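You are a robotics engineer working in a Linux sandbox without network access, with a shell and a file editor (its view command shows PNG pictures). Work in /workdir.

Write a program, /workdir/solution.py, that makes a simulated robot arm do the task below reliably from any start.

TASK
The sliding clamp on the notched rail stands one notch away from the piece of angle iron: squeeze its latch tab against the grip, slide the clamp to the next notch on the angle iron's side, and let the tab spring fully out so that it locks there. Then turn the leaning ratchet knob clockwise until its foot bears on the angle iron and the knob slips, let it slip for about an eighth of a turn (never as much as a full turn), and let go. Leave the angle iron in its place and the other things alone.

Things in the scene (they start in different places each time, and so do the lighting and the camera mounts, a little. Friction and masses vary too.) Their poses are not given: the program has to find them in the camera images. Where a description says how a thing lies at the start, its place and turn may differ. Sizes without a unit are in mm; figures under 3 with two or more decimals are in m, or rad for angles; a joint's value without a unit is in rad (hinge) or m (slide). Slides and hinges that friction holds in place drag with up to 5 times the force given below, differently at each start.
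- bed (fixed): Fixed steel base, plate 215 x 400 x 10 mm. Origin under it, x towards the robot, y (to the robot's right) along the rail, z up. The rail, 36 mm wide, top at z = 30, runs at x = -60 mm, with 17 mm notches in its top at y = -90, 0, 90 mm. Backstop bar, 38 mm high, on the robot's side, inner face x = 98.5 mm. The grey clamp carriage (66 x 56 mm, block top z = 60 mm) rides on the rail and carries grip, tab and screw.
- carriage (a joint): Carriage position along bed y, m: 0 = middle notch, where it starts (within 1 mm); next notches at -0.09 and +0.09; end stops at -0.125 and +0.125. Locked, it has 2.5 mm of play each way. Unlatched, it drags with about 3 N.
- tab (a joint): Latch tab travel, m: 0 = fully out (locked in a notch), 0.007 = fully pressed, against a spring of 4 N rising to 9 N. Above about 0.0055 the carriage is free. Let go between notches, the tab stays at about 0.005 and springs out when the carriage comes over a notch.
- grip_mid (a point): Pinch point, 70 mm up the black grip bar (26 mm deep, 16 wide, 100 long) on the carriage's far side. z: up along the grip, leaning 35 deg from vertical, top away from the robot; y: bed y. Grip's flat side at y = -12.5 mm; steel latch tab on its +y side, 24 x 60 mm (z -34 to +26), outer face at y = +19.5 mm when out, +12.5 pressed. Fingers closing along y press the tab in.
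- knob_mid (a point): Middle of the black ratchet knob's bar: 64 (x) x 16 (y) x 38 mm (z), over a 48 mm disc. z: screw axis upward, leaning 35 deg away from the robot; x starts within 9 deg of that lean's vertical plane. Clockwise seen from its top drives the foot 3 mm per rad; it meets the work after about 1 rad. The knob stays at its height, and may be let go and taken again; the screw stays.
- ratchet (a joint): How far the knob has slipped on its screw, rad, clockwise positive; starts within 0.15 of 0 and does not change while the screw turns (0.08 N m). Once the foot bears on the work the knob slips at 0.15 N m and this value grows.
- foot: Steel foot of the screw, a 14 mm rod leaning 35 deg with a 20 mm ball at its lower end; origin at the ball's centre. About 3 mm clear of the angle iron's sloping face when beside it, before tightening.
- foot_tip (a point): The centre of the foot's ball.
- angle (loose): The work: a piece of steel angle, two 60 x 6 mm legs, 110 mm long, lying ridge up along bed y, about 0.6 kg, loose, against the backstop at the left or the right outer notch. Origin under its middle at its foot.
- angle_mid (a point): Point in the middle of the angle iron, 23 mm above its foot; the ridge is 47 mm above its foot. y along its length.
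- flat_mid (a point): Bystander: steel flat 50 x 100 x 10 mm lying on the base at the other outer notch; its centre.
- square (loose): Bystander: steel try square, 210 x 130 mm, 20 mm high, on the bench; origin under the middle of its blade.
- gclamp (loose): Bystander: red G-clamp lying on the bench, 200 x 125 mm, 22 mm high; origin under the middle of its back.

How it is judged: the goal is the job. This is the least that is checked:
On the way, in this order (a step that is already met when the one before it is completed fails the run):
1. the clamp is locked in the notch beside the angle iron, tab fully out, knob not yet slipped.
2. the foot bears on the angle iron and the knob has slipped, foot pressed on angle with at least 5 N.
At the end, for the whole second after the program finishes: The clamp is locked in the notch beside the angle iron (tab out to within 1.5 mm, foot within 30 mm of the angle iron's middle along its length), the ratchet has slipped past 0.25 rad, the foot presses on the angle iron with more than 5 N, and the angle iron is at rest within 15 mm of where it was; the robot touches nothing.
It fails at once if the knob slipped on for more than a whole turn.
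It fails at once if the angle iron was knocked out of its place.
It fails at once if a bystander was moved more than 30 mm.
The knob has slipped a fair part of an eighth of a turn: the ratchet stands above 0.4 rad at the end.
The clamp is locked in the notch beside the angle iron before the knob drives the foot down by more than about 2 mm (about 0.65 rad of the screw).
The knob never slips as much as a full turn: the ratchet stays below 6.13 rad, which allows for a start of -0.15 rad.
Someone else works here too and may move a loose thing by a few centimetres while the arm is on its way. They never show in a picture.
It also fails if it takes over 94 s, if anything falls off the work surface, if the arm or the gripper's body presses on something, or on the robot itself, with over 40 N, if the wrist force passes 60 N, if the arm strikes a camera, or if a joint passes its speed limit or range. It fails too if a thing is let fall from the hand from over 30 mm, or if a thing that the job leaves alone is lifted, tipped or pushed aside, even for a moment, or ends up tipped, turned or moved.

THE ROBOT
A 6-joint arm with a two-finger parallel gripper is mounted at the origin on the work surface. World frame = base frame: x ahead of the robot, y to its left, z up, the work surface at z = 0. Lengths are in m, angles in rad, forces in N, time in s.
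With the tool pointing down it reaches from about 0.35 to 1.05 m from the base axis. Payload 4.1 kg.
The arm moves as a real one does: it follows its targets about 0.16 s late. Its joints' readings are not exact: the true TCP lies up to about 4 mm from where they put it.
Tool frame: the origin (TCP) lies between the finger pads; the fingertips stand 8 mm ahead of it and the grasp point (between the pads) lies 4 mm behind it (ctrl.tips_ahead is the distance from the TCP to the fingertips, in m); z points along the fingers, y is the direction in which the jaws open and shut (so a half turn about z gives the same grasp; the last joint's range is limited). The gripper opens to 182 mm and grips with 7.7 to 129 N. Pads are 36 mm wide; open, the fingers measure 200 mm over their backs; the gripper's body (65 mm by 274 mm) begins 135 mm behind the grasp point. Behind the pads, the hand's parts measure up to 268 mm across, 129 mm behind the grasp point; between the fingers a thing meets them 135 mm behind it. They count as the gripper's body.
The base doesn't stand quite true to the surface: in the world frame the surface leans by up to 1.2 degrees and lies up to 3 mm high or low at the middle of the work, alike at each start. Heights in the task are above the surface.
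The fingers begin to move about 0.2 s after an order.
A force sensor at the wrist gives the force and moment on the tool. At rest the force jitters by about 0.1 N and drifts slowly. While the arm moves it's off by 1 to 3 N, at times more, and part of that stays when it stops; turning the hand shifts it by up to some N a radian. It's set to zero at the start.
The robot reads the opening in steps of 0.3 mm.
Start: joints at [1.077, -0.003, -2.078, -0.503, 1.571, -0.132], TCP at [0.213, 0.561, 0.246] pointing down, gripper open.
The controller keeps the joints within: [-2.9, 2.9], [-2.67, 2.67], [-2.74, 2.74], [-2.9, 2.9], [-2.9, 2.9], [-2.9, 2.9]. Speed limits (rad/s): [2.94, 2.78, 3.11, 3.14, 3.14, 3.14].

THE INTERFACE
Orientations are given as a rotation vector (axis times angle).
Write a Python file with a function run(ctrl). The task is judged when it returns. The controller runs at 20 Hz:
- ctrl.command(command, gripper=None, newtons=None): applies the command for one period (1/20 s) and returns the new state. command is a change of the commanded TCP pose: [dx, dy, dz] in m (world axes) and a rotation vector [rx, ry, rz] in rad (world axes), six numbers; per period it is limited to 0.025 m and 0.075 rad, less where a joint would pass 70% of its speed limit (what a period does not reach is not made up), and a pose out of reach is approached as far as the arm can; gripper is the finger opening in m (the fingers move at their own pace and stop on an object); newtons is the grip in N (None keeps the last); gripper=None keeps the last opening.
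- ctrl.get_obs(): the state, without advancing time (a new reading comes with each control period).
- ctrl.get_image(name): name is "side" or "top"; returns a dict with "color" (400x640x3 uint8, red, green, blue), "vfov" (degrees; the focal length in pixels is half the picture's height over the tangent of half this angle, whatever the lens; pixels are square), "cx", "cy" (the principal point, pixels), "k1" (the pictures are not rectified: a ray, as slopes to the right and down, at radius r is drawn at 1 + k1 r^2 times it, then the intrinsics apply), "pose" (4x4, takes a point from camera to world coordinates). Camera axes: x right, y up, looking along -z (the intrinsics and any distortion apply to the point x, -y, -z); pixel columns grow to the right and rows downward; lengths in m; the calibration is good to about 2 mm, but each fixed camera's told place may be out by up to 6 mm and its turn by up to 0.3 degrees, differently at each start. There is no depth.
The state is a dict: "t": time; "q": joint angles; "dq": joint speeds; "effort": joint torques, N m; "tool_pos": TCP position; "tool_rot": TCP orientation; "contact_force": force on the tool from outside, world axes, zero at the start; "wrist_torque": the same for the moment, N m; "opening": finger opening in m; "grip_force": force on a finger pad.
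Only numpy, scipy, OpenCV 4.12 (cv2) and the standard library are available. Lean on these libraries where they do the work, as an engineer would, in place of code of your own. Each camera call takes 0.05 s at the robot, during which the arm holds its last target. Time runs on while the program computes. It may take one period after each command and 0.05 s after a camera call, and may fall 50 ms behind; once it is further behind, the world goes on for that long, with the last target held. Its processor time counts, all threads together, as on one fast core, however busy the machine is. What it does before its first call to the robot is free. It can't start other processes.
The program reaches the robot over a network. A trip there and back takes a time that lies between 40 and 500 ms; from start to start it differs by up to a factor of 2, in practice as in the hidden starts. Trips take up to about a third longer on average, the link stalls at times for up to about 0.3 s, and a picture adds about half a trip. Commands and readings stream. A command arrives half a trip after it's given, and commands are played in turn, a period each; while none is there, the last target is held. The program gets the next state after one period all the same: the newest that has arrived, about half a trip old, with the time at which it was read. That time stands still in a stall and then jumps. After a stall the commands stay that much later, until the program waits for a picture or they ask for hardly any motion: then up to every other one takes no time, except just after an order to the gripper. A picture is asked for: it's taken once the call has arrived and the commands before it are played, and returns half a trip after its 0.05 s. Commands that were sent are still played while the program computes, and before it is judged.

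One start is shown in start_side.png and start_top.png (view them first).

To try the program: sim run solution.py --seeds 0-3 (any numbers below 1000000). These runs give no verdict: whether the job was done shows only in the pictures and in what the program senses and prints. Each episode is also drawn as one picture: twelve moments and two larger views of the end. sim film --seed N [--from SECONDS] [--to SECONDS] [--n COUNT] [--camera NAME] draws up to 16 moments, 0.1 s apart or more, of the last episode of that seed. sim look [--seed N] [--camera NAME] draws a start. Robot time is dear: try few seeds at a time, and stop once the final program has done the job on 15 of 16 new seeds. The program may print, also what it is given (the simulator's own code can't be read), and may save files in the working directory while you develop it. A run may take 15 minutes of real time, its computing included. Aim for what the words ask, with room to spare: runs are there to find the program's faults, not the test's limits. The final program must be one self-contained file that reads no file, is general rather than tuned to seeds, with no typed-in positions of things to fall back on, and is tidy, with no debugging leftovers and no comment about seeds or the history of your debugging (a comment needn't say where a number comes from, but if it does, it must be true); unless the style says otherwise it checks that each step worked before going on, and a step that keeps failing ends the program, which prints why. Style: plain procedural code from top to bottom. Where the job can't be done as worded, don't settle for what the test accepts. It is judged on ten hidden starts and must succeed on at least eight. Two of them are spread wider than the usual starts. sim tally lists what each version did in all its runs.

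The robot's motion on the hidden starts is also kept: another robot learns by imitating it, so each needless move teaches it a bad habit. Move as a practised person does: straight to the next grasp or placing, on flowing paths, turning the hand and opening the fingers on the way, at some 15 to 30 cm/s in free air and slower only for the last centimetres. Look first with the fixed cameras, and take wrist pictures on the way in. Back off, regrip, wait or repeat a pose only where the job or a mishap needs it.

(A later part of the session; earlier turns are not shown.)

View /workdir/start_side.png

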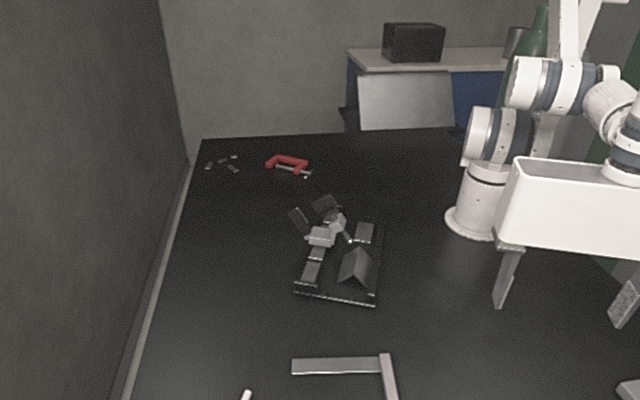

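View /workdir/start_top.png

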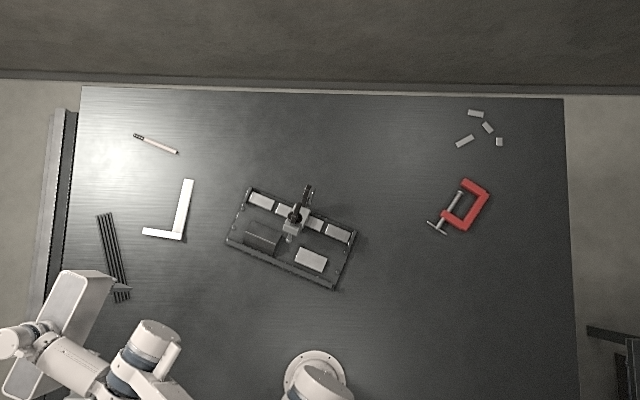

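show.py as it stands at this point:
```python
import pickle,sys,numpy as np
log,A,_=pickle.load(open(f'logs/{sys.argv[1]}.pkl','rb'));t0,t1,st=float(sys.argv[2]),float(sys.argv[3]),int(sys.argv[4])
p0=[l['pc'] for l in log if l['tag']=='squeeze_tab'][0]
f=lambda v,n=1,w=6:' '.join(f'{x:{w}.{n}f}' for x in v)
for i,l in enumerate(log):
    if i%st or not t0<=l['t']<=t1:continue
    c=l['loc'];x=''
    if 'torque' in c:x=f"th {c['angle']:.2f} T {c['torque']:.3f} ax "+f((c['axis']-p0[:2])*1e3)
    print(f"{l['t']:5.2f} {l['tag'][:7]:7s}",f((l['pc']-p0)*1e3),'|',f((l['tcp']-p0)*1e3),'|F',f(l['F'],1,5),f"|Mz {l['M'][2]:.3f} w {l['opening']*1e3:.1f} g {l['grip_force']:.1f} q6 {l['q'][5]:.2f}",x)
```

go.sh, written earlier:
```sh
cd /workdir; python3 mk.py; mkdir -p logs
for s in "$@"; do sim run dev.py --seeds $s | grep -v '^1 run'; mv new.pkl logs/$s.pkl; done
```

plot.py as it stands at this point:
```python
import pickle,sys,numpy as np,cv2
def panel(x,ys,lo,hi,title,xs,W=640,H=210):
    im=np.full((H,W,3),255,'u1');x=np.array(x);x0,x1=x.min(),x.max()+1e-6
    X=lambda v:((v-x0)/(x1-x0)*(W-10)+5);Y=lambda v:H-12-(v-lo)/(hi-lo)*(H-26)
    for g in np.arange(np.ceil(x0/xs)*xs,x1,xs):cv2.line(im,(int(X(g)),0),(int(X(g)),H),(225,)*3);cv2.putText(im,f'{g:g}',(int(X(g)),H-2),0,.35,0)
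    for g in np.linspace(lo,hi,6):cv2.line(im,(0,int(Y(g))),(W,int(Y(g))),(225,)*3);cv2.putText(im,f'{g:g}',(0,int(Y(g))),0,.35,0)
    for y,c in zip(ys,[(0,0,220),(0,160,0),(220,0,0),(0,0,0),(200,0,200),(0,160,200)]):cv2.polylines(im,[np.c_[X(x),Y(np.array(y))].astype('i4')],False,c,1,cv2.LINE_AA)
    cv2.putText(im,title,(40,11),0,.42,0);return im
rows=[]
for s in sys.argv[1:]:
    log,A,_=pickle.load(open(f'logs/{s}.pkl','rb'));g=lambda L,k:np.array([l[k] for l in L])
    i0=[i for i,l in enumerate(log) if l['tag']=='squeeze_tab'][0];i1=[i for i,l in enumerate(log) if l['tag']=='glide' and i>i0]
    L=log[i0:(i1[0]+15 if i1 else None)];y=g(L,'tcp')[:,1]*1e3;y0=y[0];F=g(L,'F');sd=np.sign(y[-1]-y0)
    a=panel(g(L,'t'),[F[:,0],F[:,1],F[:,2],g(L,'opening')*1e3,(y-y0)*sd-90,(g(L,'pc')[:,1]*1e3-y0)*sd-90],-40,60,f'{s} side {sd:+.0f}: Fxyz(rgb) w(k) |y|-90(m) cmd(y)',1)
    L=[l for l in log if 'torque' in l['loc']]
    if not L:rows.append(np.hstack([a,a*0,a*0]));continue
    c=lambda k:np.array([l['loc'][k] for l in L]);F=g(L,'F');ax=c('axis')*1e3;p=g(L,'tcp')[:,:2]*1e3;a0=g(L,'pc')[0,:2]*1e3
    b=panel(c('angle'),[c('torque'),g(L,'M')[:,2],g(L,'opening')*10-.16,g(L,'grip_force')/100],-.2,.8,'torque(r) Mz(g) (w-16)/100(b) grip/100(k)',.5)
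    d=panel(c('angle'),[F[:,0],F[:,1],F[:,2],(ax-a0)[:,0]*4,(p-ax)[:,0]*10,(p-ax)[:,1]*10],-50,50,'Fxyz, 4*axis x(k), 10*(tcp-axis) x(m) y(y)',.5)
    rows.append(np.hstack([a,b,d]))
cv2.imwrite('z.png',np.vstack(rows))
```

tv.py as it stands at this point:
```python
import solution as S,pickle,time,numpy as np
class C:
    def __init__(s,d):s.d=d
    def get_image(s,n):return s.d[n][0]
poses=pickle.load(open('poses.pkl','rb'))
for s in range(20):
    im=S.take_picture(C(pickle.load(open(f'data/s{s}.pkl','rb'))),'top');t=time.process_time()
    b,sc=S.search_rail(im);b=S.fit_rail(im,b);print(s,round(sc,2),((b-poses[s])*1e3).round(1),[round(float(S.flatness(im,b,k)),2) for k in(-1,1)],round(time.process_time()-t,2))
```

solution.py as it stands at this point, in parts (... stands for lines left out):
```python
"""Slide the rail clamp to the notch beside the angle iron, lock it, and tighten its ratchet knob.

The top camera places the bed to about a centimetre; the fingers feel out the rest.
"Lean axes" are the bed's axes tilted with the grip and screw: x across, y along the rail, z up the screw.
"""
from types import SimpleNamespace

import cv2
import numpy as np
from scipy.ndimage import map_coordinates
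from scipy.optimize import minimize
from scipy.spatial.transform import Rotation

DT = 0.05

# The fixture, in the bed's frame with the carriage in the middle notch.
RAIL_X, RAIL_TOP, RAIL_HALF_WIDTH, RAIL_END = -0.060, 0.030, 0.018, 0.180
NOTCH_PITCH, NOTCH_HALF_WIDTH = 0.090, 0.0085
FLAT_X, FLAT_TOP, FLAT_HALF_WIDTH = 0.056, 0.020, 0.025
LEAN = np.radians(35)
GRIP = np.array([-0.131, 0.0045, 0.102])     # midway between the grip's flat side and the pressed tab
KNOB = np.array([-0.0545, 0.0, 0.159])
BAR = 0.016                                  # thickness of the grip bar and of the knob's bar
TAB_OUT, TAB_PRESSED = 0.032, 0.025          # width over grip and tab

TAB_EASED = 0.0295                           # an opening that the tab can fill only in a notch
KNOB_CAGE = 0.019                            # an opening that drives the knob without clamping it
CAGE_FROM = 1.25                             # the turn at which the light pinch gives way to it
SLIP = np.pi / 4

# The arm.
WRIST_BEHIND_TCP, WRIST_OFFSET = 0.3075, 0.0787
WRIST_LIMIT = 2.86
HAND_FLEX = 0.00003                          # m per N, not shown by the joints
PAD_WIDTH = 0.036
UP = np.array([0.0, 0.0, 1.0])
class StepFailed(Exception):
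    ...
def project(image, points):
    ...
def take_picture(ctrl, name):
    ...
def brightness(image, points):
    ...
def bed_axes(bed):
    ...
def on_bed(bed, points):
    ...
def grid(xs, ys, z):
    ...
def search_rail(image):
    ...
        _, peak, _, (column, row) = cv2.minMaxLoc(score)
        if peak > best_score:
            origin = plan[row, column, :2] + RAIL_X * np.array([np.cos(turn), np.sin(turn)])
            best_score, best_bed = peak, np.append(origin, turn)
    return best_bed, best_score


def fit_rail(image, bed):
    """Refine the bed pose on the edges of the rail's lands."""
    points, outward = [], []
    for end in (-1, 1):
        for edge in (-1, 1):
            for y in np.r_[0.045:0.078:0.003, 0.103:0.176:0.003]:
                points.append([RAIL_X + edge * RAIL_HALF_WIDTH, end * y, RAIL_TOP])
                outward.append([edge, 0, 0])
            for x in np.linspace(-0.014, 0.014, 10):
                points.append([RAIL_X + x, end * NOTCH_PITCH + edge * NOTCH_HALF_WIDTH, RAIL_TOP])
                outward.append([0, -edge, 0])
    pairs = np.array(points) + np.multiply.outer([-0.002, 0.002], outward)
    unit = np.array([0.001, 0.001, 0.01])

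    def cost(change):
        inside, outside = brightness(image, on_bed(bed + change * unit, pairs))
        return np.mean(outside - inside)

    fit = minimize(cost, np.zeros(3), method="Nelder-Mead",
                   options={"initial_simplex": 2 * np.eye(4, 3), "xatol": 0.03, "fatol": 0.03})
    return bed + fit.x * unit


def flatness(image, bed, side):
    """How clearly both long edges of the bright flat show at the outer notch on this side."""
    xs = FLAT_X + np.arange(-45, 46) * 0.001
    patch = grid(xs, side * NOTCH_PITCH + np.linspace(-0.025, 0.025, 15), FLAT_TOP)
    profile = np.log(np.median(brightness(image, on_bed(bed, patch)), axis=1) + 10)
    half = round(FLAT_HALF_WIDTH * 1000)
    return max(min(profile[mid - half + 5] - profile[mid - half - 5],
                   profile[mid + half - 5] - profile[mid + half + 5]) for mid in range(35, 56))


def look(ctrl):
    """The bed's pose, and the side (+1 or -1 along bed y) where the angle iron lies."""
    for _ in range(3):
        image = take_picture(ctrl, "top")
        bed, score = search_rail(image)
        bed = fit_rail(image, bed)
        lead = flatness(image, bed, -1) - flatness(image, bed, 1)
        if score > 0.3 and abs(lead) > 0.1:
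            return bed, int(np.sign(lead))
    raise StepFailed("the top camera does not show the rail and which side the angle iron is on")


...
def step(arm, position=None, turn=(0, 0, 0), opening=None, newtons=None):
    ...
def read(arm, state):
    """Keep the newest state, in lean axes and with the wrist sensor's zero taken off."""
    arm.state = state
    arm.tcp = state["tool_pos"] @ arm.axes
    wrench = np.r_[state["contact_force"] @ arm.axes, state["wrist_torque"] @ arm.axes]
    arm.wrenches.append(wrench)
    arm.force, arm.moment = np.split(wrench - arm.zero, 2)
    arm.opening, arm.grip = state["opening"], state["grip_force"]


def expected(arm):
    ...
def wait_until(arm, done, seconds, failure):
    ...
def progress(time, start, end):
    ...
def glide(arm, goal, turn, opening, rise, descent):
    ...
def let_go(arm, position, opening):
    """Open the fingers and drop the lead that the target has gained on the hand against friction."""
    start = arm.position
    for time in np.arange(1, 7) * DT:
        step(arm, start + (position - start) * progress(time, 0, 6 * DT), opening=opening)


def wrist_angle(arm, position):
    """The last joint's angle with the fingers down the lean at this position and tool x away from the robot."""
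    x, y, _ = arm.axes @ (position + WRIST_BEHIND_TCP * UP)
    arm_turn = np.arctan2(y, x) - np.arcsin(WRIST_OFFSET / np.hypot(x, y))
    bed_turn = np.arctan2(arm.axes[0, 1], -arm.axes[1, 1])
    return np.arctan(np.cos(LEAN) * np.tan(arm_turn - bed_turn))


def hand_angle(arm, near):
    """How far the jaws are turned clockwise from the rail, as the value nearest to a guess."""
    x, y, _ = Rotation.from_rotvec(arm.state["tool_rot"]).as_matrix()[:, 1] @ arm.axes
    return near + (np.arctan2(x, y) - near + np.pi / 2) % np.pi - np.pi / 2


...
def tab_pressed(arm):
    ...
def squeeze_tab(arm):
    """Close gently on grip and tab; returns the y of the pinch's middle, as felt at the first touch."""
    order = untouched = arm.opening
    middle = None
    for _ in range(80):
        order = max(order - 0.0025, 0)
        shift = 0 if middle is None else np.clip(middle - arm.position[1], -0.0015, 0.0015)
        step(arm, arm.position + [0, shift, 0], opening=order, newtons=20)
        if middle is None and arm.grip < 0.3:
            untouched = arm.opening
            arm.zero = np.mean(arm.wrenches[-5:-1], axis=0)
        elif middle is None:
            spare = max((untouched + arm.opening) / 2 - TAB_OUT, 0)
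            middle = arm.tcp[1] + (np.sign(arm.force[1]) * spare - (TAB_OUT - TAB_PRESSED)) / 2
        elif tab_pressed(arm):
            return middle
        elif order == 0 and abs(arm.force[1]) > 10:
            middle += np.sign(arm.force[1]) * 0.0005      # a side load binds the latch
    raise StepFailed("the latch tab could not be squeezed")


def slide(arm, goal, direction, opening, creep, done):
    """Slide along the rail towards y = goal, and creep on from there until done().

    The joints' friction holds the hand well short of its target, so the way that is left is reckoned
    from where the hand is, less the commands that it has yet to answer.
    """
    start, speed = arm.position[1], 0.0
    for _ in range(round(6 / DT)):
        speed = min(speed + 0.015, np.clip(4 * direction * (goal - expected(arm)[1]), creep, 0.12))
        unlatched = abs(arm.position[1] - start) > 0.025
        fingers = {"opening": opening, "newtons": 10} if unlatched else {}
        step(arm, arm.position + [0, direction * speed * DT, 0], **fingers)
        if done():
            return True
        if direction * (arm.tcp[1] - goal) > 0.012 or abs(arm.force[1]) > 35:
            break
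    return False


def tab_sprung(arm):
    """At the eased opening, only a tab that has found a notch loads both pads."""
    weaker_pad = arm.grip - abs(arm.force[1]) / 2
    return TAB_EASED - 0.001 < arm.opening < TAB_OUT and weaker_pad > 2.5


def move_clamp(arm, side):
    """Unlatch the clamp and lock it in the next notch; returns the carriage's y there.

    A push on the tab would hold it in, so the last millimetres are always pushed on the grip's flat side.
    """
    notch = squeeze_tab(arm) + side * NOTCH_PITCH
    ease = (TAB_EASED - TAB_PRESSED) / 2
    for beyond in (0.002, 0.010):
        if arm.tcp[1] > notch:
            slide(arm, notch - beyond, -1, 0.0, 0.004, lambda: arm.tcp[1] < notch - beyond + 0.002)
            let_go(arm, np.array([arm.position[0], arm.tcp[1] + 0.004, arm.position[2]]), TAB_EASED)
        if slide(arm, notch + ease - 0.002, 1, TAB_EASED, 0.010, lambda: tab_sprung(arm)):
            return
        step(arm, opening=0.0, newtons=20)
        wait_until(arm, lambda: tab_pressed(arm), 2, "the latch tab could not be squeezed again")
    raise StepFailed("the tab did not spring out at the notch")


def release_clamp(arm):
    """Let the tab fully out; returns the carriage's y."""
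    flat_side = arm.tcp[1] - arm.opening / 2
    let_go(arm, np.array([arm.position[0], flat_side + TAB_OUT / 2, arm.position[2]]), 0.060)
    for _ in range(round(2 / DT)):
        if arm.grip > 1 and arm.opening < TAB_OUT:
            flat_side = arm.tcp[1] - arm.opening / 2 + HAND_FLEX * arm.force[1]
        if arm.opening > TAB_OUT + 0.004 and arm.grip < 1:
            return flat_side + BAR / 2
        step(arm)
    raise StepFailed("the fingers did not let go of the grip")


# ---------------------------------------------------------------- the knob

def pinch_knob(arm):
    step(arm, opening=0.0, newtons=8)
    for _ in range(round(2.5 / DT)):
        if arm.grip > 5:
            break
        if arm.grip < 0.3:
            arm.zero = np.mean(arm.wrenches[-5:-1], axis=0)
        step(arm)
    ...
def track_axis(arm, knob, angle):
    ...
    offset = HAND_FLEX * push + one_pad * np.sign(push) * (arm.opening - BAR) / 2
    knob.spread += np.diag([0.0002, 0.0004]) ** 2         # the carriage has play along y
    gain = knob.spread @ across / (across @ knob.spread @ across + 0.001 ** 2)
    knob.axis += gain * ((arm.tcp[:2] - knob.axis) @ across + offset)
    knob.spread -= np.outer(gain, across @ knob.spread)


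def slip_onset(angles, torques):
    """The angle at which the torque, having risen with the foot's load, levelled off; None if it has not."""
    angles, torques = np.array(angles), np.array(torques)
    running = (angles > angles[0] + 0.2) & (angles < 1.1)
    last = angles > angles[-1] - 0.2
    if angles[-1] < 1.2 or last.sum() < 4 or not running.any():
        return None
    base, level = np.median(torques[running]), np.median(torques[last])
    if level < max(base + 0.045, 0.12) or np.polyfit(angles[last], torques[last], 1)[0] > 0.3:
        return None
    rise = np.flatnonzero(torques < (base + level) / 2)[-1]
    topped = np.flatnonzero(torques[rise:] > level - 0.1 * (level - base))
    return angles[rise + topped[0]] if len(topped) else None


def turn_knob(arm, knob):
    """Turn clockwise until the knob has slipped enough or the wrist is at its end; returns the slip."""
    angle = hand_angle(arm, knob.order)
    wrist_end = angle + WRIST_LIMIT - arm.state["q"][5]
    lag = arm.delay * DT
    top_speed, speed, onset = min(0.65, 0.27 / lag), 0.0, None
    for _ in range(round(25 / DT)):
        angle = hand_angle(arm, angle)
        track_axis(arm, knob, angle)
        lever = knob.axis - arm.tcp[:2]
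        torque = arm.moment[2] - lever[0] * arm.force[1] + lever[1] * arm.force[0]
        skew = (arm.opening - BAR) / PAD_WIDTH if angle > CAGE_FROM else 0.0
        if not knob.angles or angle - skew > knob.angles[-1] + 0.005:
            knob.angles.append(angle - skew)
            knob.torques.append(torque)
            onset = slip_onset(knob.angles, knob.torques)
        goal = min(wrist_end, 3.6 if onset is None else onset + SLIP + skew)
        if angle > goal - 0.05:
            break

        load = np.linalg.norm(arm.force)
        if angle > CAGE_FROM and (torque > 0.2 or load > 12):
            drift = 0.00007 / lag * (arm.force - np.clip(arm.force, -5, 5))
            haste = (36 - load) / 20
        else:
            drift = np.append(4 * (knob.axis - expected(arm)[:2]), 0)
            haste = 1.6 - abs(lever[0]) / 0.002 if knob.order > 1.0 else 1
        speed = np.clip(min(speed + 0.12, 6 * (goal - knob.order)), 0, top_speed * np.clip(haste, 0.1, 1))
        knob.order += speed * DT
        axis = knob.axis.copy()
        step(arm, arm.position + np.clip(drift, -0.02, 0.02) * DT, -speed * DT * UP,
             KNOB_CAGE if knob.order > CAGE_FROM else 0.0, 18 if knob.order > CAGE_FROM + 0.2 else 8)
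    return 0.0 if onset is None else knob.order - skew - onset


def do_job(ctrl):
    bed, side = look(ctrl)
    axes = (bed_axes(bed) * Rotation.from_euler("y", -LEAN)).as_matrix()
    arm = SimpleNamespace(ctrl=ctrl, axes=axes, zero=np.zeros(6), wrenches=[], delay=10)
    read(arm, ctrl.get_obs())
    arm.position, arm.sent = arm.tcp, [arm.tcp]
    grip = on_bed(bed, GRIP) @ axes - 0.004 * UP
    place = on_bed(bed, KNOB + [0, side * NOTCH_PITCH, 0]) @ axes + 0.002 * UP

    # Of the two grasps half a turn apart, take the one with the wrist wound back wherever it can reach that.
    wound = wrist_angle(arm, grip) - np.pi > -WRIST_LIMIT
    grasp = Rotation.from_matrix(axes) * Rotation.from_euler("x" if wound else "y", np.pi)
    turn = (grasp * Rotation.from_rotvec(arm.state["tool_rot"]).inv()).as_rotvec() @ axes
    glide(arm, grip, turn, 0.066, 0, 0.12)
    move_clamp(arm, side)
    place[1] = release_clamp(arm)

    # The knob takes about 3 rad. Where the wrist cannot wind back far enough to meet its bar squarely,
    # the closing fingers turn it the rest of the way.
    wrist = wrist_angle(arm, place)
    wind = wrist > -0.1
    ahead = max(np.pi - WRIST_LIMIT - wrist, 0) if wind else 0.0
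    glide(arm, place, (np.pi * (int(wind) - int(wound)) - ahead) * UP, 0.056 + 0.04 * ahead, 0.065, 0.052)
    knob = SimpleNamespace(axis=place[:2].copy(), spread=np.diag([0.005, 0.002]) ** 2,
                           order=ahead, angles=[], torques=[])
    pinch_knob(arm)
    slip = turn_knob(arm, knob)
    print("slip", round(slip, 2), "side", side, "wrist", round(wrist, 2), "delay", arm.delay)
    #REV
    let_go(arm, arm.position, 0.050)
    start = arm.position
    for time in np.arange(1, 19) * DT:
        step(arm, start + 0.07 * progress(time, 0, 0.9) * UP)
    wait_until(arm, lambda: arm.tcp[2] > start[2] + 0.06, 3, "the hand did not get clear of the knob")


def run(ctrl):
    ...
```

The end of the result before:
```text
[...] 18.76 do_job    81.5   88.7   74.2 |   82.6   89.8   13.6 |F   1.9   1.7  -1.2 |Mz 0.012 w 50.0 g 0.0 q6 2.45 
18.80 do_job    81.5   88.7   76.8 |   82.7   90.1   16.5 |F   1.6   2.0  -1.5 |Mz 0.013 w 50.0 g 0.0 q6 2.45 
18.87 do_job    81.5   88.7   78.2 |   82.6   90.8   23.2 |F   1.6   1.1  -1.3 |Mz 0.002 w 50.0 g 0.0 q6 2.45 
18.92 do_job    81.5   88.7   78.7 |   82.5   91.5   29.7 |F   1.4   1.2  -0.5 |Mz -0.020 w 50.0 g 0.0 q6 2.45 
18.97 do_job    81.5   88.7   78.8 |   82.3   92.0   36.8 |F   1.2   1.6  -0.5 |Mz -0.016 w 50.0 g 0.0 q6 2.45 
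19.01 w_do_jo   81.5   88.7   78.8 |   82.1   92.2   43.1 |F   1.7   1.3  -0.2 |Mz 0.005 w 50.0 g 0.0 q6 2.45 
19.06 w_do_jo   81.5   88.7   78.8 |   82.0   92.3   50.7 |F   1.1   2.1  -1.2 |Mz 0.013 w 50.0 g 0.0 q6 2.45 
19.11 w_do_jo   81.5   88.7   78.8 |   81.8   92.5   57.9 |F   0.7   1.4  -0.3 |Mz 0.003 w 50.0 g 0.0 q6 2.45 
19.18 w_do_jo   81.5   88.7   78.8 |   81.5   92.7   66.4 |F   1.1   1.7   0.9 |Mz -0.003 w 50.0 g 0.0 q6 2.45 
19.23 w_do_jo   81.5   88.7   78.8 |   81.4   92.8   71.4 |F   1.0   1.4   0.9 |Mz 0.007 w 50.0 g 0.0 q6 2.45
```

```bash
cd /workdir; python3 - <<'E'
s=open('solution.py').read()
def rep(a,b,n=1):
    global s
    assert s.count(a)>=1,a
    s=s.replace(a,b)
def between(a,b,new):
    global s
    i=s.index(a);j=s.index(b,i);s=s[:i]+new+s[j:]
rep("from scipy.ndimage import map_coordinates","from scipy.ndimage import map_coordinates, median_filter")
between("def glide","def wrist_angle",'''def glide(arm, goal, turn, opening, rise, hover):
    """One flowing move: rise up the lean, cross to goal + hover while turning, and come down on the goal.

    On a fast stretch it also times how many periods the arm's answer comes after a command.
    """
    start = arm.position
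    across = goal + hover - rise * UP - start
    set_off = 0.3 if rise else 0.0
    crossed = set_off + 0.7 + max(np.linalg.norm(across) / 0.28, np.linalg.norm(turn) / 1.4)
    end = crossed + 0.3 + 3 * np.linalg.norm(hover)
    turned, delays = 0.0, []
    for time in np.arange(DT, end + DT, DT):
        share = progress(time, set_off, crossed)
        height = rise * UP * progress(time, 0, 0.7) - hover * progress(time, crossed - 0.6, end)
        step(arm, start + share * across + height, (share - turned) * turn, opening)
        turned = share
        if np.linalg.norm(arm.force) > 30:
            raise StepFailed("the hand ran into something")
        if np.linalg.norm(arm.sent[-1] - arm.sent[-2]) > 0.2 * DT:
            delays.append(np.argmin(np.linalg.norm(arm.sent[:-40:-1] - arm.tcp, axis=1)))
    if len(delays) > 20:
        arm.delay = int(np.median(delays))


def relax(arm, y, opening):
    """Open the fingers and bring the target, which has run ahead of the hand against friction, to y."""
    x, start, z = arm.position
    for time in np.arange(1, 7) * DT:
        step(arm, [x, start + (y - start) * progress(time, 0, 6 * DT), z], opening=opening)


''')
rep("let_go(arm, np.array([arm.position[0], arm.tcp[1] + 0.004, arm.position[2]]), TAB_EASED)","relax(arm, arm.tcp[1] + 0.004, TAB_EASED)")
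rep("let_go(arm, np.array([arm.position[0], flat_side + TAB_OUT / 2, arm.position[2]]), 0.060)","relax(arm, flat_side + TAB_OUT / 2, 0.060)")
rep("start) > 0.025","start) > 0.035")
rep("order - 0.0025","order - 0.003")
rep('''"""Unlatch the clamp and lock it in the next notch; returns the carriage's y there.''','''"""Unlatch the clamp and lock it in the next notch on this side.''')
between("def slip_onset","def turn_knob",'''def slip_onset(angles, torques):
    """The angle at which the torque's latest rise ended, or None while the knob runs free.

    The torque climbs as the foot takes load and stays level once the knob slips. The end of the climb is
    reckoned from its middle and its height, which side loads disturb least.
    """
    angles = np.array(angles)
    if angles[-1] < 1.2:
        return None
    smooth = median_filter(torques, 5, mode="mirror")
    peak = np.argmax(np.where(angles > max(angles[-1] - 1.0, 0.7), smooth, -np.inf))
    foot = np.argmin(np.where(angles[:peak + 1] > 0.7, smooth[:peak + 1], np.inf))
    climb = smooth[peak] - smooth[foot]
    halfway = smooth[foot] + climb / 2
    if climb < 0.05 or smooth[-1] < max(halfway, 0.11):
        return None
    return angles[foot + np.argmax(smooth[foot:] >= halfway)] + climb / 2 / FOOT_STIFFNESS


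''')
rep("SLIP = np.pi / 4","FOOT_STIFFNESS = 1.3                         # N m per rad of the knob while the foot takes load\nSLIP = np.pi / 4")
rep("(36 - load) / 20","(32 - load) / 20")
between("def do_job","def run",'''def tighten(arm, place, ahead):
    """Turn the knob until it has slipped, taking it again half a turn back if the wrist runs out."""
    knob = SimpleNamespace(axis=place[:2].copy(), spread=np.diag([0.005, 0.002]) ** 2,
                           order=ahead, angles=[], torques=[])
    while True:
        pinch_knob(arm)
        slip = turn_knob(arm, knob)
        print("slip", round(slip, 2), "order", round(knob.order, 2), "q6", round(arm.state["q"][5], 2), "delay", arm.delay, "c", ((knob.axis - place[:2]) * 1e3).round(1))
        relax(arm, arm.tcp[1], 0.056)
        if slip > 0.75 * SLIP:
            return
        if knob.order > MOST_TURN - 0.1:
            raise StepFailed("the foot did not come to bear on the angle iron")
        glide(arm, np.append(knob.axis, place[2]), np.pi * UP, 0.056, 0.055, 0.055 * UP)


def withdraw(arm):
    start = arm.position
    for time in np.arange(1, 19) * DT:
        step(arm, start + 0.07 * UP * progress(time, 0, 0.9))
    wait_until(arm, lambda: arm.tcp[2] > start[2] + 0.06, 3, "the hand did not get clear of the knob")


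# ---------------------------------------------------------------- the job

def do_job(ctrl):
    bed, side = look(ctrl)
    axes = (bed_axes(bed) * Rotation.from_euler("y", -LEAN)).as_matrix()
    arm = SimpleNamespace(ctrl=ctrl, axes=axes, zero=np.zeros(6), wrenches=[], delay=10)
    read(arm, ctrl.get_obs())
    arm.position, arm.sent = arm.tcp, [arm.tcp]
    travel = np.array([0, side * NOTCH_PITCH, 0])
    grip = on_bed(bed, GRIP) @ axes - 0.004 * UP
    place = on_bed(bed, KNOB + travel) @ axes + 0.002 * UP

    # Of the two grasps half a turn apart, take the one with the wrist wound back if it can reach that.
    wound = min(wrist_angle(arm, grip), wrist_angle(arm, grip + travel)) - np.pi > 0.03 - WRIST_LIMIT
    grasp = Rotation.from_matrix(axes) * Rotation.from_euler("x" if wound else "y", np.pi)
    turn = (grasp * Rotation.from_rotvec(arm.state["tool_rot"]).inv()).as_rotvec() @ axes
    glide(arm, grip, turn, 0.066, 0, np.array([0.05, 0, 0.16]))
    move_clamp(arm, side)
    place[1] = release_clamp(arm)

    # The knob takes about 3 rad. Where the wrist cannot wind back far enough to meet its bar squarely,
    # the closing fingers turn it the rest of the way.
    wrist = wrist_angle(arm, place)
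    wind = wrist > -0.1
    ahead = max(np.pi - WRIST_LIMIT - wrist, 0) if wind else 0.0
    turn = (np.pi * (int(wind) - int(wound)) - ahead) * UP
    print("side", side, "bed", bed.round(3), "wrist", round(wrist, 2), "ahead", round(ahead, 2))
    glide(arm, place, turn, 0.056 + 0.04 * ahead, 0.065, 0.052 * UP)
    tighten(arm, place, ahead)
    withdraw(arm)


''')
rep("3.6 if onset is None","MOST_TURN if onset is None")
rep("SLIP = np.pi / 4","SLIP = np.pi / 4\nMOST_TURN = 3.8                              # the foot must have met the work well before this")
rep("goal = min(wrist_end, MOST_TURN if onset is None else onset + SLIP + skew)","goal = min(wrist_end, MOST_TURN, np.inf if onset is None else onset + SLIP + skew)")
rep('''        if angle > goal - 0.05:
            break
''','''        if angle > goal - 0.05:
            return 0.0 if onset is None else knob.order - skew - onset
''')
rep('''    return 0.0 if onset is None else knob.order - skew - onset


''','''    raise StepFailed("the knob would not turn")


''') if False else None
i=s.rindex("    return 0.0 if onset is None else knob.order - skew - onset\n")
s=s[:i]+'    raise StepFailed("the knob would not turn")\n'+s[i+len("    return 0.0 if onset is None else knob.order - skew - onset\n"):]
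open('solution.py','w').write(s)
E
bash go.sh 11 17 1 2 8 9; python3 plot.py 11 17 1 2 8 9
```

View /workdir/z.png

```text
seed 11: ran (25.32 s, 0.1 s of it while the program computed)
  peaks (forces smoothed over 0.04 s; joint_speed as a share of its limit): {'wrist_N': 38.67, 'joint_speed': 0.44}
  printed:
    side 1 bed [ 0.555 -0.066 -0.683] wrist 0.15 ahead 0.13
    slip 0.79 order 2.75 q6 -0.28 delay 11 c [-5.9  2.1]
seed 11 drawn, picture: /workdir/pics/film_33_11.png
seed 17: ran (21.37 s, 0.23 s of it while the program computed)
  peaks (forces smoothed over 0.04 s; joint_speed as a share of its limit): {'wrist_N': 36.47, 'joint_speed': 0.24}
  printed:
    side 1 bed [ 0.48  -0.111 -0.311] wrist -0.14 ahead 0.0
    slip 0.78 order 2.77 q6 2.58 delay 10 c [-7.8  6. ]
seed 17 drawn, picture: /workdir/pics/film_34_17.png
seed 1: ran (22.14 s, 0.25 s of it while the program computed)
  peaks (forces smoothed over 0.04 s; joint_speed as a share of its limit): {'wrist_N': 36.96, 'joint_speed': 0.44}
  printed:
    side -1 bed [ 0.499  0.017 -0.204] wrist 0.14 ahead 0.14
    slip 0.78 order 2.43 q6 -0.61 delay 10 c [-1.9 -0.2]
seed 1 drawn, picture: /workdir/pics/film_35_1.png
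seed 2: ran (21.87 s, 0.24 s of it while the program computed)
  peaks (forces smoothed over 0.04 s; joint_speed as a share of its limit): {'wrist_N': 38.11, 'joint_speed': 0.44}
  printed:
    side -1 bed [ 0.472  0.02  -0.382] wrist 0.24 ahead 0.04
    slip 0.78 order 2.77 q6 -0.17 delay 9 c [ 3.3 -1.6]
seed 2 drawn, picture: /workdir/pics/film_36_2.png
seed 8: ran (20.72 s, 0.23 s of it while the program computed)
  peaks (forces smoothed over 0.04 s; joint_speed as a share of its limit): {'wrist_N': 34.7, 'joint_speed': 0.28}
  printed:
    side 1 bed [ 0.567 -0.044  0.27 ] wrist -0.38 ahead 0.0
    slip 0.78 order 2.38 q6 1.97 delay 12 c [-0.9  2. ]
seed 8 drawn, picture: /workdir/pics/film_37_8.png
seed 9: ran (20.35 s, 0.23 s of it while the program computed)
  peaks (forces smoothed over 0.04 s; joint_speed as a share of its limit): {'wrist_N': 34.63, 'joint_speed': 0.26}
  printed:
    side 1 bed [ 0.567 -0.016  0.473] wrist -0.48 ahead 0.0
    slip 0.83 order 2.49 q6 1.93 delay 11 c [5.7 0.1]
seed 9 drawn, picture: /workdir/pics/film_38_9.png
```

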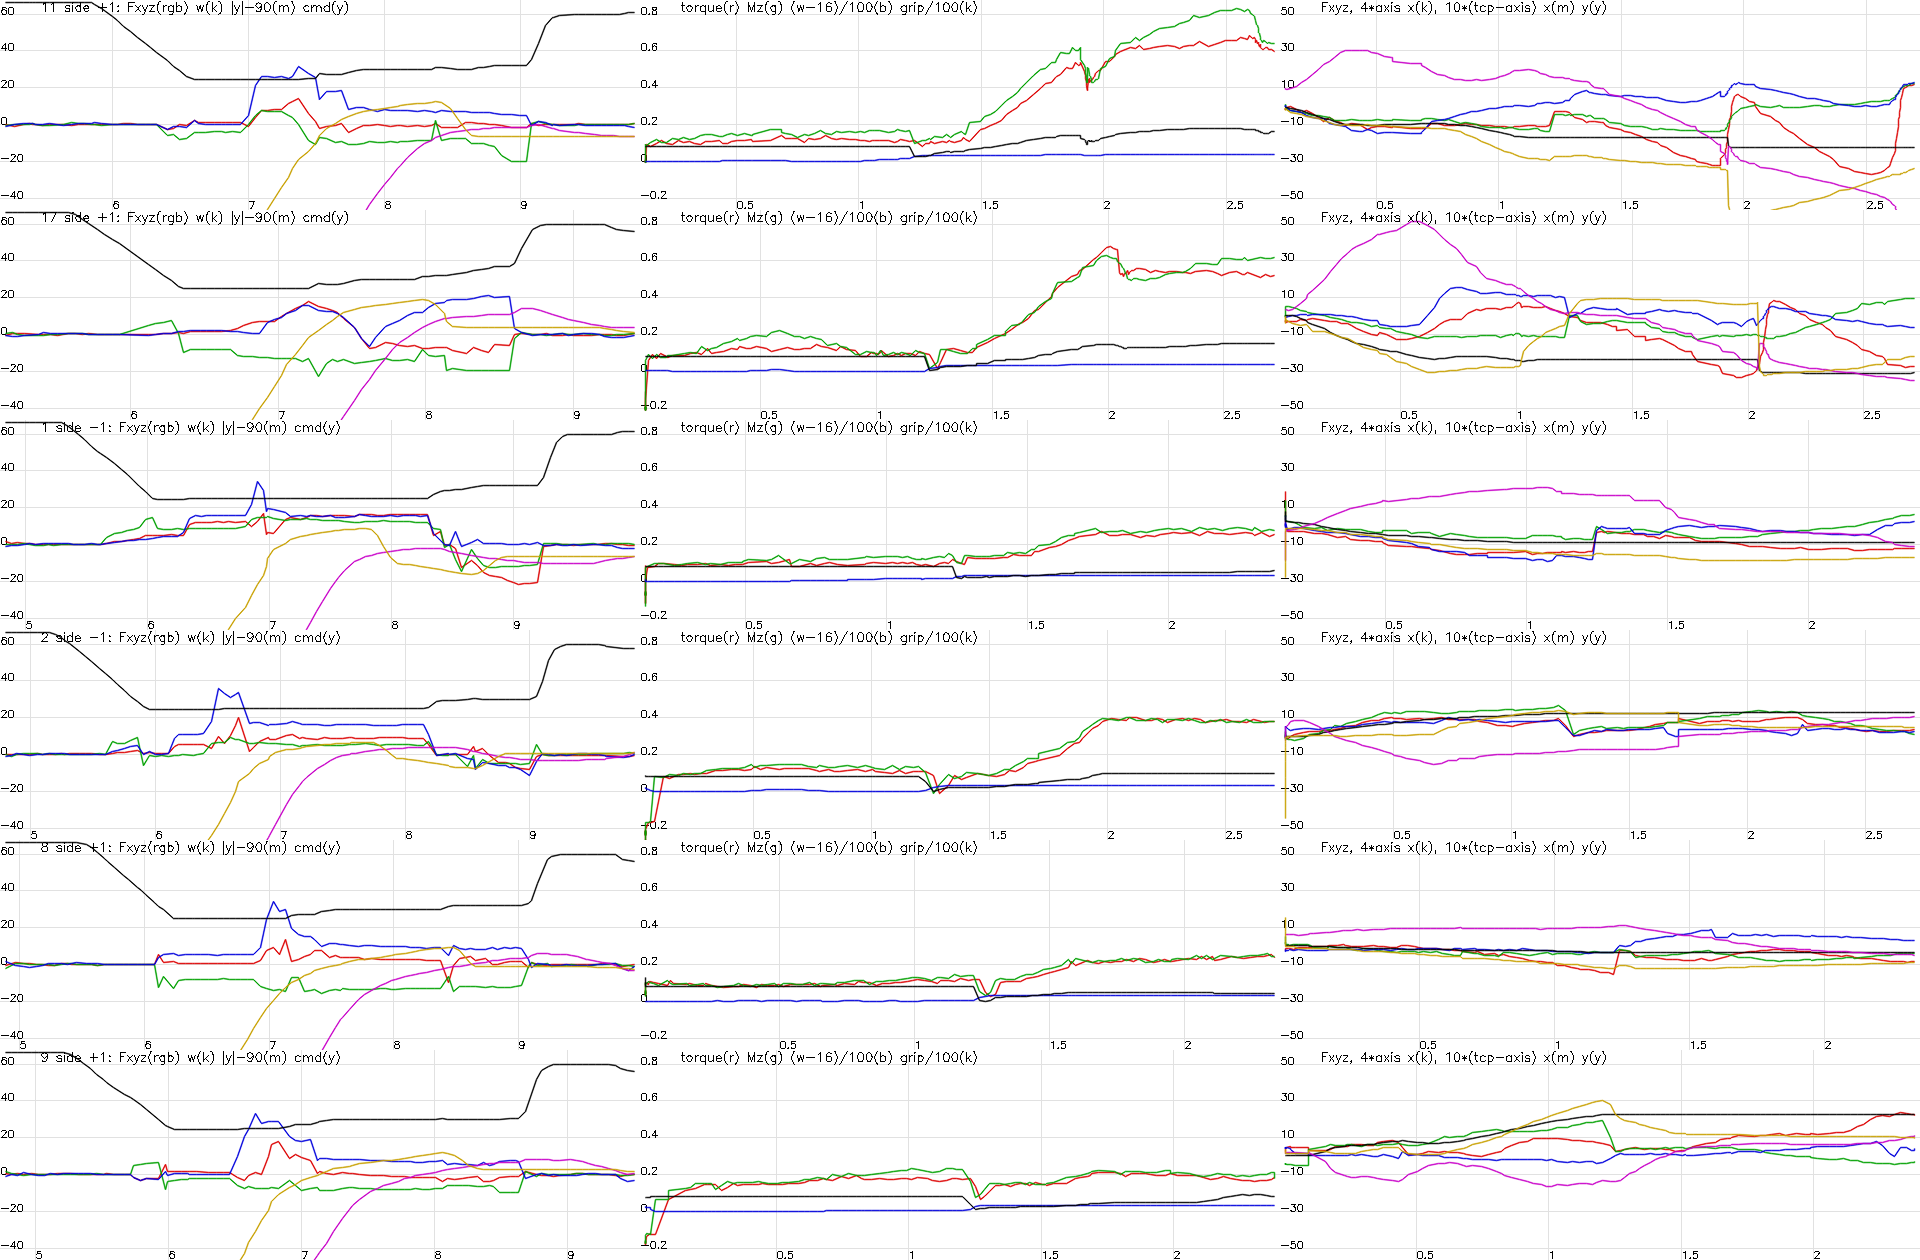

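```bash
cd /workdir; python3 show.py 17 7.6 9.3 2 | cut -c1-150; cat > off.py <<'E'
import pickle,sys,numpy as np,cv2
from scipy.spatial.transform import Rotation as Rot
exec(open('plot.py').read().split('rows=[]')[0])
rows=[]
for s in sys.argv[1:]:
    log,A,_=pickle.load(open(f'logs/{s}.pkl','rb'));A=A[0];L=[l for l in log if 'torque' in l['loc']]
    g=lambda k:np.array([l[k] for l in L]);c=lambda k:np.array([l['loc'][k] for l in L])
    z=-Rot.from_rotvec(g('tool_rot')).as_matrix()[:,:,2]@A;M=g('M');F=g('F');lv=c('axis')-g('tcp')[:,:2]
    mz=(M*z).sum(1);t=mz-lv[:,0]*F[:,1]+lv[:,1]*F[:,0]
    rows.append(np.hstack([panel(c('angle'),[c('torque'),mz,t,g('grip_force')*.04],-.2,.8,s+' old(r) tool Mz(g) new(b) grip(k)',.5),panel(c('angle'),[z[:,0]*1e3,z[:,1]*1e3,F[:,0]/2,F[:,1]/2],-25,25,'tilt x,y mrad, Fx/2(b) Fy/2(k)',.5)]))
cv2.imwrite('z.png',np.vstack(rows))
E
python3 off.py 11 17 13 9 1
```

View /workdir/z.png

```text
 7.62 slide      0.0  103.7    0.0 |   -0.1   64.1    0.1 |F  -7.4 -14.6  -6.7 |Mz 0.023 w 29.6 g 7.3 q6 -0.11 
 7.72 slide      0.0  104.9    0.0 |   -0.2   75.5   -0.0 |F  -4.2 -13.2   4.3 |Mz 0.104 w 29.6 g 7.1 q6 -0.12 
 7.83 slide      0.0  105.9    0.0 |   -0.3   83.8   -0.1 |F  -6.3 -14.0   7.5 |Mz 0.067 w 29.6 g 7.0 q6 -0.13 
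 7.92 slide      0.0  106.9    0.0 |   -0.3   89.4   -0.2 |F  -5.9 -14.5  12.1 |Mz 0.058 w 29.6 g 7.0 q6 -0.14 
 8.02 relax      0.0  107.0    0.0 |   -0.3   93.9   -0.3 |F  -7.6 -11.5  14.9 |Mz 0.054 w 31.7 g 10.4 q6 -0.14 
 8.12 relax      0.0   99.9    0.0 |   -0.3   97.1   -0.3 |F  -7.2 -11.7  17.4 |Mz 0.073 w 32.0 g 10.1 q6 -0.14 
 8.18 relax      0.0   92.8    0.0 |   -0.3   97.5   -0.3 |F  -8.9 -18.7  19.2 |Mz 0.059 w 32.8 g 9.8 q6 -0.14 
 8.32 release    0.0   92.4    0.0 |   -0.3   98.3   -0.4 |F  -7.4 -19.8  19.7 |Mz 0.080 w 34.6 g 10.0 q6 -0.15 
 8.43 release    0.0   92.4    0.0 |   -0.2   99.1   -0.5 |F  -9.9 -19.5  21.3 |Mz -0.001 w 35.9 g 9.9 q6 -0.15 
 8.47 release    0.0   92.4    0.0 |   -0.3   99.4   -0.5 |F  -5.5 -19.7  20.3 |Mz 0.075 w 36.7 g 9.9 q6 -0.15 
 8.60 release    0.0   92.4    0.0 |   -0.0  100.3   -0.8 |F  -0.2  -2.0   3.0 |Mz -0.011 w 38.5 g 2.6 q6 -0.15 
 8.72 glide      0.0   92.4    0.2 |    0.3  102.6   -1.0 |F  -0.1   0.2  -0.5 |Mz -0.012 w 57.1 g 0.0 q6 -0.14 
 8.82 glide      0.0   92.4    3.8 |    0.2  100.6   -0.8 |F   0.3  -0.4  -0.1 |Mz -0.004 w 59.5 g 0.0 q6 -0.14 
 8.93 glide      0.0   92.4   15.1 |    0.0   97.7   -0.7 |F  -0.3   0.5   0.2 |Mz 0.005 w 60.0 g 0.0 q6 -0.14 
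 9.00 glide      0.1   92.4   32.5 |    0.5   96.1   -1.1 |F  -0.5   0.1  -0.0 |Mz 0.024 w 60.0 g 0.0 q6 -0.14 
 9.12 glide      1.8   92.2   49.8 |    0.7   93.7   -1.3 |F  -0.4   0.1   0.3 |Mz 0.005 w 60.0 g 0.0 q6 -0.14 
 9.21 glide      7.7   91.7   60.8 |    1.2   92.7   -1.7 |F  -0.3  -0.4  -0.9 |Mz -0.008 w 60.0 g 0.0 q6 -0.14 
 9.29 glide     19.0   90.8   64.0 |    1.9   92.1    0.7 |F  -0.5  -0.0  -1.6 |Mz -0.022 w 57.1 g 0.0 q6 -0.14
```

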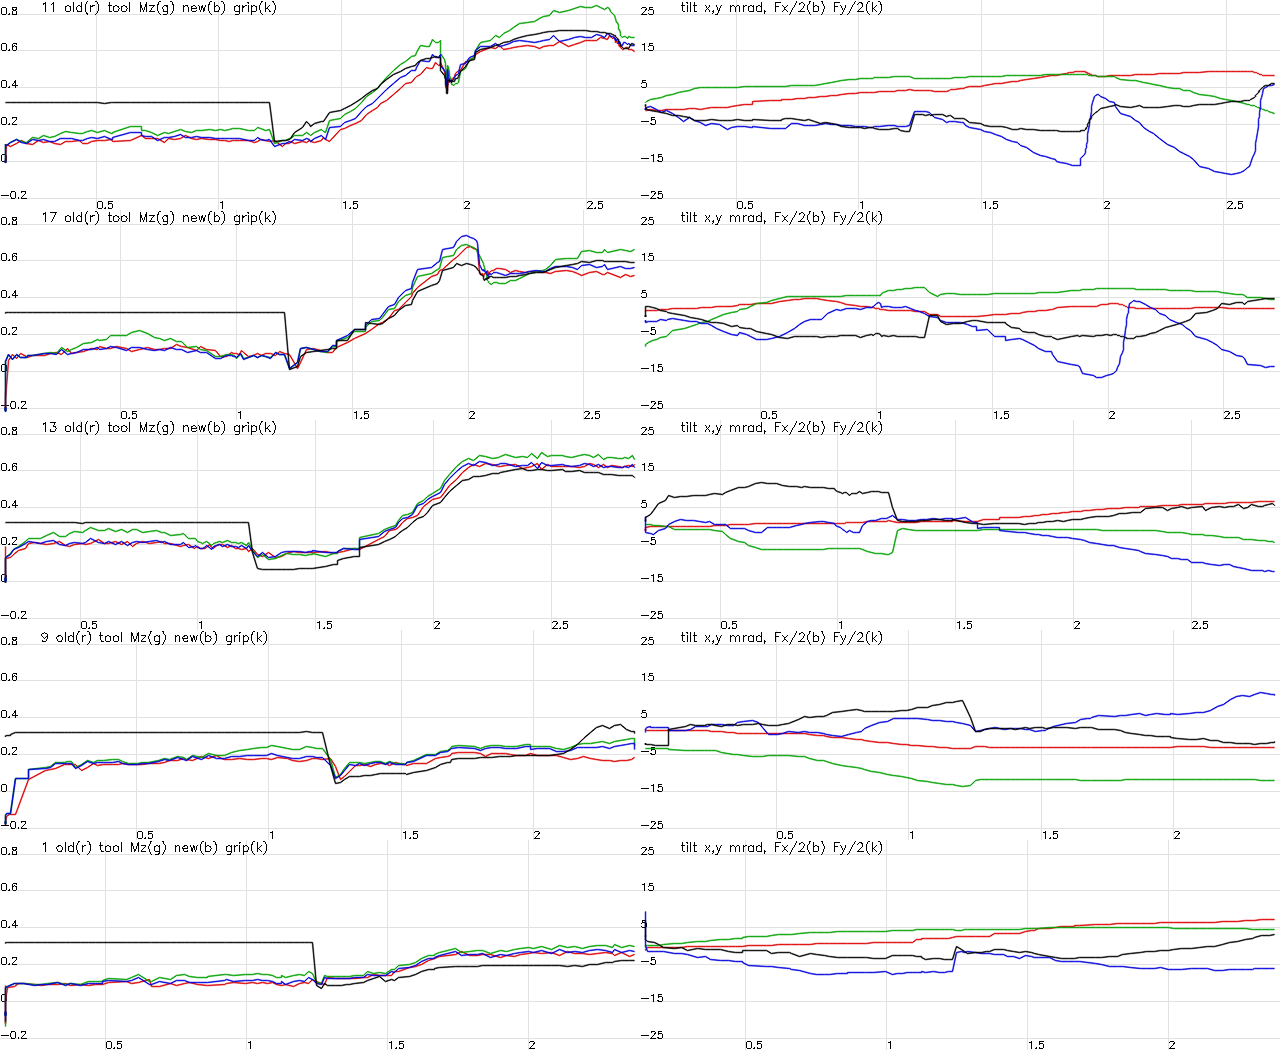

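```bash
cd /workdir; cat > err.py <<'E'
import pickle,sys,os,numpy as np
tp=pickle.load(open('poses.pkl','rb'));sp=pickle.load(open('sposes.pkl','rb'));R=[]
for s in sys.argv[1:]:
    log,A,_=pickle.load(open(f'logs/{s}.pkl','rb'));A=A[0];s=int(s)
    sq=[l for l in log if l['tag']=='squeeze_tab'];ey=(sq[-1]['loc']['middle']-sq[0]['pc'][1])*1e3
    T=[l for l in log if 'torque' in l['loc']];ex=(T[-1]['loc']['axis'][0]-T[0]['pc'][0])*1e3
    d=np.r_[(sp[s]-tp[s])[:2],0]@A*1e3 if s in tp else np.zeros(3)
    R.append([ex,ey,*d[:2]]);print(s,np.round(R[-1],1))
R=np.array(R);print(R.mean(0),R.std(0),(R[:,:2]-R[:,2:]/2).std(0))
E
python3 err.py 1 2 5 8 9 11 13 17
```

```text
1 [-2.3  6.6 -1.7  8.8]
2 [ 3.2  1.7  0.5 -4.1]
5 [ 2.3 -2.2  2.5  0.8]
8 [-0.9 -4.6  4.4  4.7]
9 [ 5.7  1.2 -1.  -9.5]
11 [ -5.7  -7.2 -10.2  -6.3]
13 [7.3 6.5 8.6 9.5]
17 [-7.7  2.9 -6.   8.1]
[ 0.23014646  0.61634835 -0.37600457  1.5181426 ] [4.9798909  4.65658238 5.50462604 6.92305125] [3.35089976 4.02404312]
```

```bash
cd /workdir; python3 - <<'E'
s=open('solution.py').read()
def rep(a,b):
    global s
    assert s.count(a)==1,(a,s.count(a))
    s=s.replace(a,b)
def between(a,b,new):
    global s
    i=s.index(a);j=s.index(b,i);s=s[:i]+new+s[j:]
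rep("The top camera places the bed to about a centimetre; the fingers feel out the rest.","The two cameras place the bed to some millimetres; the fingers feel out the rest.")
between("def fit_rail","def flatness",'''def rail_edges(ends):
    """Points just inside and just outside the edges of the lands on these ends (-1, +1) of the rail."""
    points, outward = [], []
    for end in ends:
        for edge in (-1, 1):
            for y in np.r_[0.045:0.078:0.003, 0.103:0.165:0.003]:
                points.append([RAIL_X + edge * RAIL_HALF_WIDTH, end * y, RAIL_TOP])
                outward.append([edge, 0, 0])
            for x in np.linspace(-0.014, 0.014, 14):
                points.append([RAIL_X + x, end * NOTCH_PITCH + edge * NOTCH_HALF_WIDTH, RAIL_TOP])
                outward.append([0, -edge, 0])
    return np.array(points) + np.multiply.outer([-0.0025, 0.0025], outward)


def fit_rail(image, bed):
    """Refine the bed pose on the edges of the rail's lands."""
    edges, unit = rail_edges((-1, 1)), np.array([0.001, 0.001, 0.01])

    def cost(change):
        inside, outside = brightness(image, on_bed(bed + change * unit, edges))
        return np.mean(outside - inside)

    fit = minimize(cost, np.zeros(3), method="Nelder-Mead",
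                   options={"initial_simplex": 2 * np.eye(4, 3), "xatol": 0.03, "fatol": 0.03})
    return bed + fit.x * unit


def side_shift(image, bed):
    """How far from this pose the side camera sees the rail's near end; zero if it does not see it well."""
    offsets = np.linspace(-0.024, 0.024, 33)
    shifts = grid(offsets, offsets, 0).reshape(-1, 1, 3)
    inside, outside = np.log(brightness(image, on_bed(bed, rail_edges((-1,)))[:, None] + shifts) + 5)
    contrast = np.mean(inside - outside, axis=1)
    return shifts[np.argmax(contrast), 0] if contrast.max() > 0.2 else np.zeros(3)


''')
rep('''            return bed, int(np.sign(lead))''','''            # Each camera's told pose is some millimetres out, so take the mean of the two.
            return bed + side_shift(take_picture(ctrl, "side"), bed) / 2, int(np.sign(lead))''')
between("def slide(","# ---------------------------------------------------------------- the knob",'''def slide(arm, goal, direction, opening, creep, done):
    """Slide along the rail towards y = goal, and creep on from there; says whether done() came about.

    The joints' friction holds the hand well short of its target, so the way that is left is reckoned from
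    where the hand is. Once clear of its notch the tab needs no firm squeeze, which would only load the wrist.
    """
    start, speed = arm.position[1], 0.0
    for _ in range(round(6 / DT)):
        speed = min(speed + 0.015, np.clip(4 * direction * (goal - expected(arm)[1]), creep, 0.12))
        if abs(arm.position[1] - start) > 0.035 or arm.opening > TAB_PRESSED + 0.002:
            fingers = {"opening": opening, "newtons": 13}
        else:
            fingers = {"newtons": 17 if direction > 0 else 13}
        step(arm, arm.position + [0, direction * speed * DT, 0], **fingers)
        if done():
            return True
        if direction * (arm.tcp[1] - goal) > 0.012 or abs(arm.force[1]) > 35:
            break
    return False


def latched(arm, notch):
    """Only in a notch does the tab fill the eased opening and load both pads, or the clamp stand firm."""
    weaker_pad = arm.grip - abs(arm.force[1]) / 2
    sprung = TAB_EASED - 0.001 < arm.opening < TAB_OUT and weaker_pad > 2.5
    firm = arm.opening > TAB_OUT and arm.force[1] < -22
    return abs(arm.tcp[1] - notch) < 0.015 and (sprung or firm)


def move_clamp(arm, side):
    """Unlatch the clamp and lock it in the next notch on this side.

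    A push on the tab would hold it in, so the last millimetres are always pushed on the grip's flat side.
    """
    notch = squeeze_tab(arm) + side * NOTCH_PITCH
    for beyond in (0.0, 0.008):
        if arm.tcp[1] > notch:
            if not slide(arm, notch - beyond - 0.002, -1, 0.0, 0.004, lambda: arm.tcp[1] < notch - beyond):
                raise StepFailed("the clamp would not slide")
            relax(arm, arm.tcp[1] + 0.004, TAB_EASED)
        if slide(arm, notch, 1, TAB_EASED, 0.010, lambda: latched(arm, notch)):
            return
        step(arm, opening=0.0, newtons=20)
        wait_until(arm, lambda: tab_pressed(arm), 2, "the latch tab could not be squeezed again")
    raise StepFailed("the tab did not spring out at the notch")


def release_clamp(arm):
    """Let the tab fully out and centre the open hand on the grip; returns the carriage's y."""
    flat_side = -np.inf
    for _ in range(round(2 / DT)):
        if arm.grip > 1:
            flat_side = max(flat_side, arm.tcp[1] - arm.opening / 2 + HAND_FLEX * arm.force[1])
        elif arm.opening > TAB_OUT + 0.004:
            return flat_side + BAR / 2
        shift = np.clip(flat_side + TAB_OUT / 2 - arm.position[1], -0.003, 0.003)
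        step(arm, arm.position + [0, shift, 0], opening=0.060)
    raise StepFailed("the fingers did not let go of the grip")


''')
rep('''    arm.tcp = state["tool_pos"] @ arm.axes
''','''    arm.tcp = state["tool_pos"] @ arm.axes
    arm.hand = arm.axes.T @ Rotation.from_rotvec(state["tool_rot"]).as_matrix()
''')
rep('''Rotation.from_rotvec(arm.state["tool_rot"]).as_matrix()[:, 1] @ arm.axes''','arm.hand[:, 1]')
rep("torque = arm.moment[2] - lever","torque = -arm.moment @ arm.hand[:, 2] - lever")
rep('''        if not knob.angles or angle - skew > knob.angles[-1] + 0.005:''','''        driving = not CAGE_FROM - 0.07 < angle < CAGE_FROM + 0.1
        if driving and (not knob.angles or angle - skew > knob.angles[-1] + 0.005):''')
rep("max(angles[-1] - 1.0, 0.7)","max(angles[-1] - 1.0, 0.9)")
rep("angles[:peak + 1] > 0.7","angles[:peak + 1] > 0.9")
rep("climb < 0.05","climb < 0.04")
rep("    return angles[foot + np.argmax(smooth[foot:] >= halfway)] + climb / 2 / FOOT_STIFFNESS",
"    middle = angles[foot + np.argmax(smooth[foot:] >= halfway)]\n    return max(middle + climb / 2 / FOOT_STIFFNESS, LEAST_TURN)")
rep("MOST_TURN = 3.8                              # the foot must have met the work well before this","LEAST_TURN, MOST_TURN = 1.4, 3.8             # a rise in torque outside these turns is not the foot's")
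rep("turn, 0.066, 0,","turn, 0.072, 0,")
open('solution.py','w').write(s)
E
cat > tv.py <<'E'
import solution as S,pickle,time,numpy as np
class C:
    def __init__(s,d):s.d=d
    def get_image(s,n):return s.d[n][0]
poses=pickle.load(open('poses.pkl','rb'));sp=pickle.load(open('sposes.pkl','rb'))
for s in range(20):
    c=C(pickle.load(open(f'data/s{s}.pkl','rb')));t=time.process_time();b,side=S.look(c)
    print(s,side,((b-poses[s])*2e3).round(1),((sp[s]-poses[s])*1e3).round(1),round(time.process_time()-t,2))
E
python3 tv.py
```

```text
0 -1 [-0.3  7.6  0.2] [-1.1  4.   0. ] 0.89
1 -1 [ -0.3 -10.2   0.3] [ 0.3 -9.   0. ] 0.53
2 -1 [ 1.1  5.  -1.5] [1. 4. 0.] 0.52
3 -1 [2.8 7.7 1.5] [1.7 8.  0. ] 0.5
4 -1 [2.8 1.5 1.1] [2.4 1.  0. ] 0.49
5 1 [-2.3 -1.6  1.7] [-2.5 -2.   0. ] 0.5
6 1 [-2.   7.3  1.9] [-1.8  5.   0. ] 0.5
7 -1 [ 1.4  1.4 -0.9] [1. 1. 0.] 0.5
8 1 [-5.1 -4.4  0.7] [-3.9 -6.   0. ] 0.5
9 1 [-3.6  8.9  2.2] [-3.2  9.   0. ] 0.49
10 -1 [5.9 4.7 0.1] [6.6 6.  0. ] 0.49
11 1 [14.7 -3.   1.2] [13.6 -3.   0. ] 0.48
12 -1 [ 2.9 -4.3  2.2] [ 2.4 -6.   0. ] 0.5
13 -1 [-10.8  -6.8  -0.9] [-10.9  -9.    0. ] 0.5
14 1 [ 4.1 -5.9  0.5] [ 4.5 -6.   0. ] 0.6
15 1 [-3.  -1.1 -0.1] [-1.8 -1.   0. ] 0.52
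16 -1 [5.6 2.2 0.1] [6.6 0.  0. ] 0.49
17 1 [ 4.2 -8.7 -0.9] [  4.5 -10.    0. ] 0.49
18 1 [-3.3  4.7  1.5] [-2.5  4.   0. ] 0.49
19 1 [ 2.8 -5.9 -0.8] [ 2.4 -7.   0. ] 0.5
```

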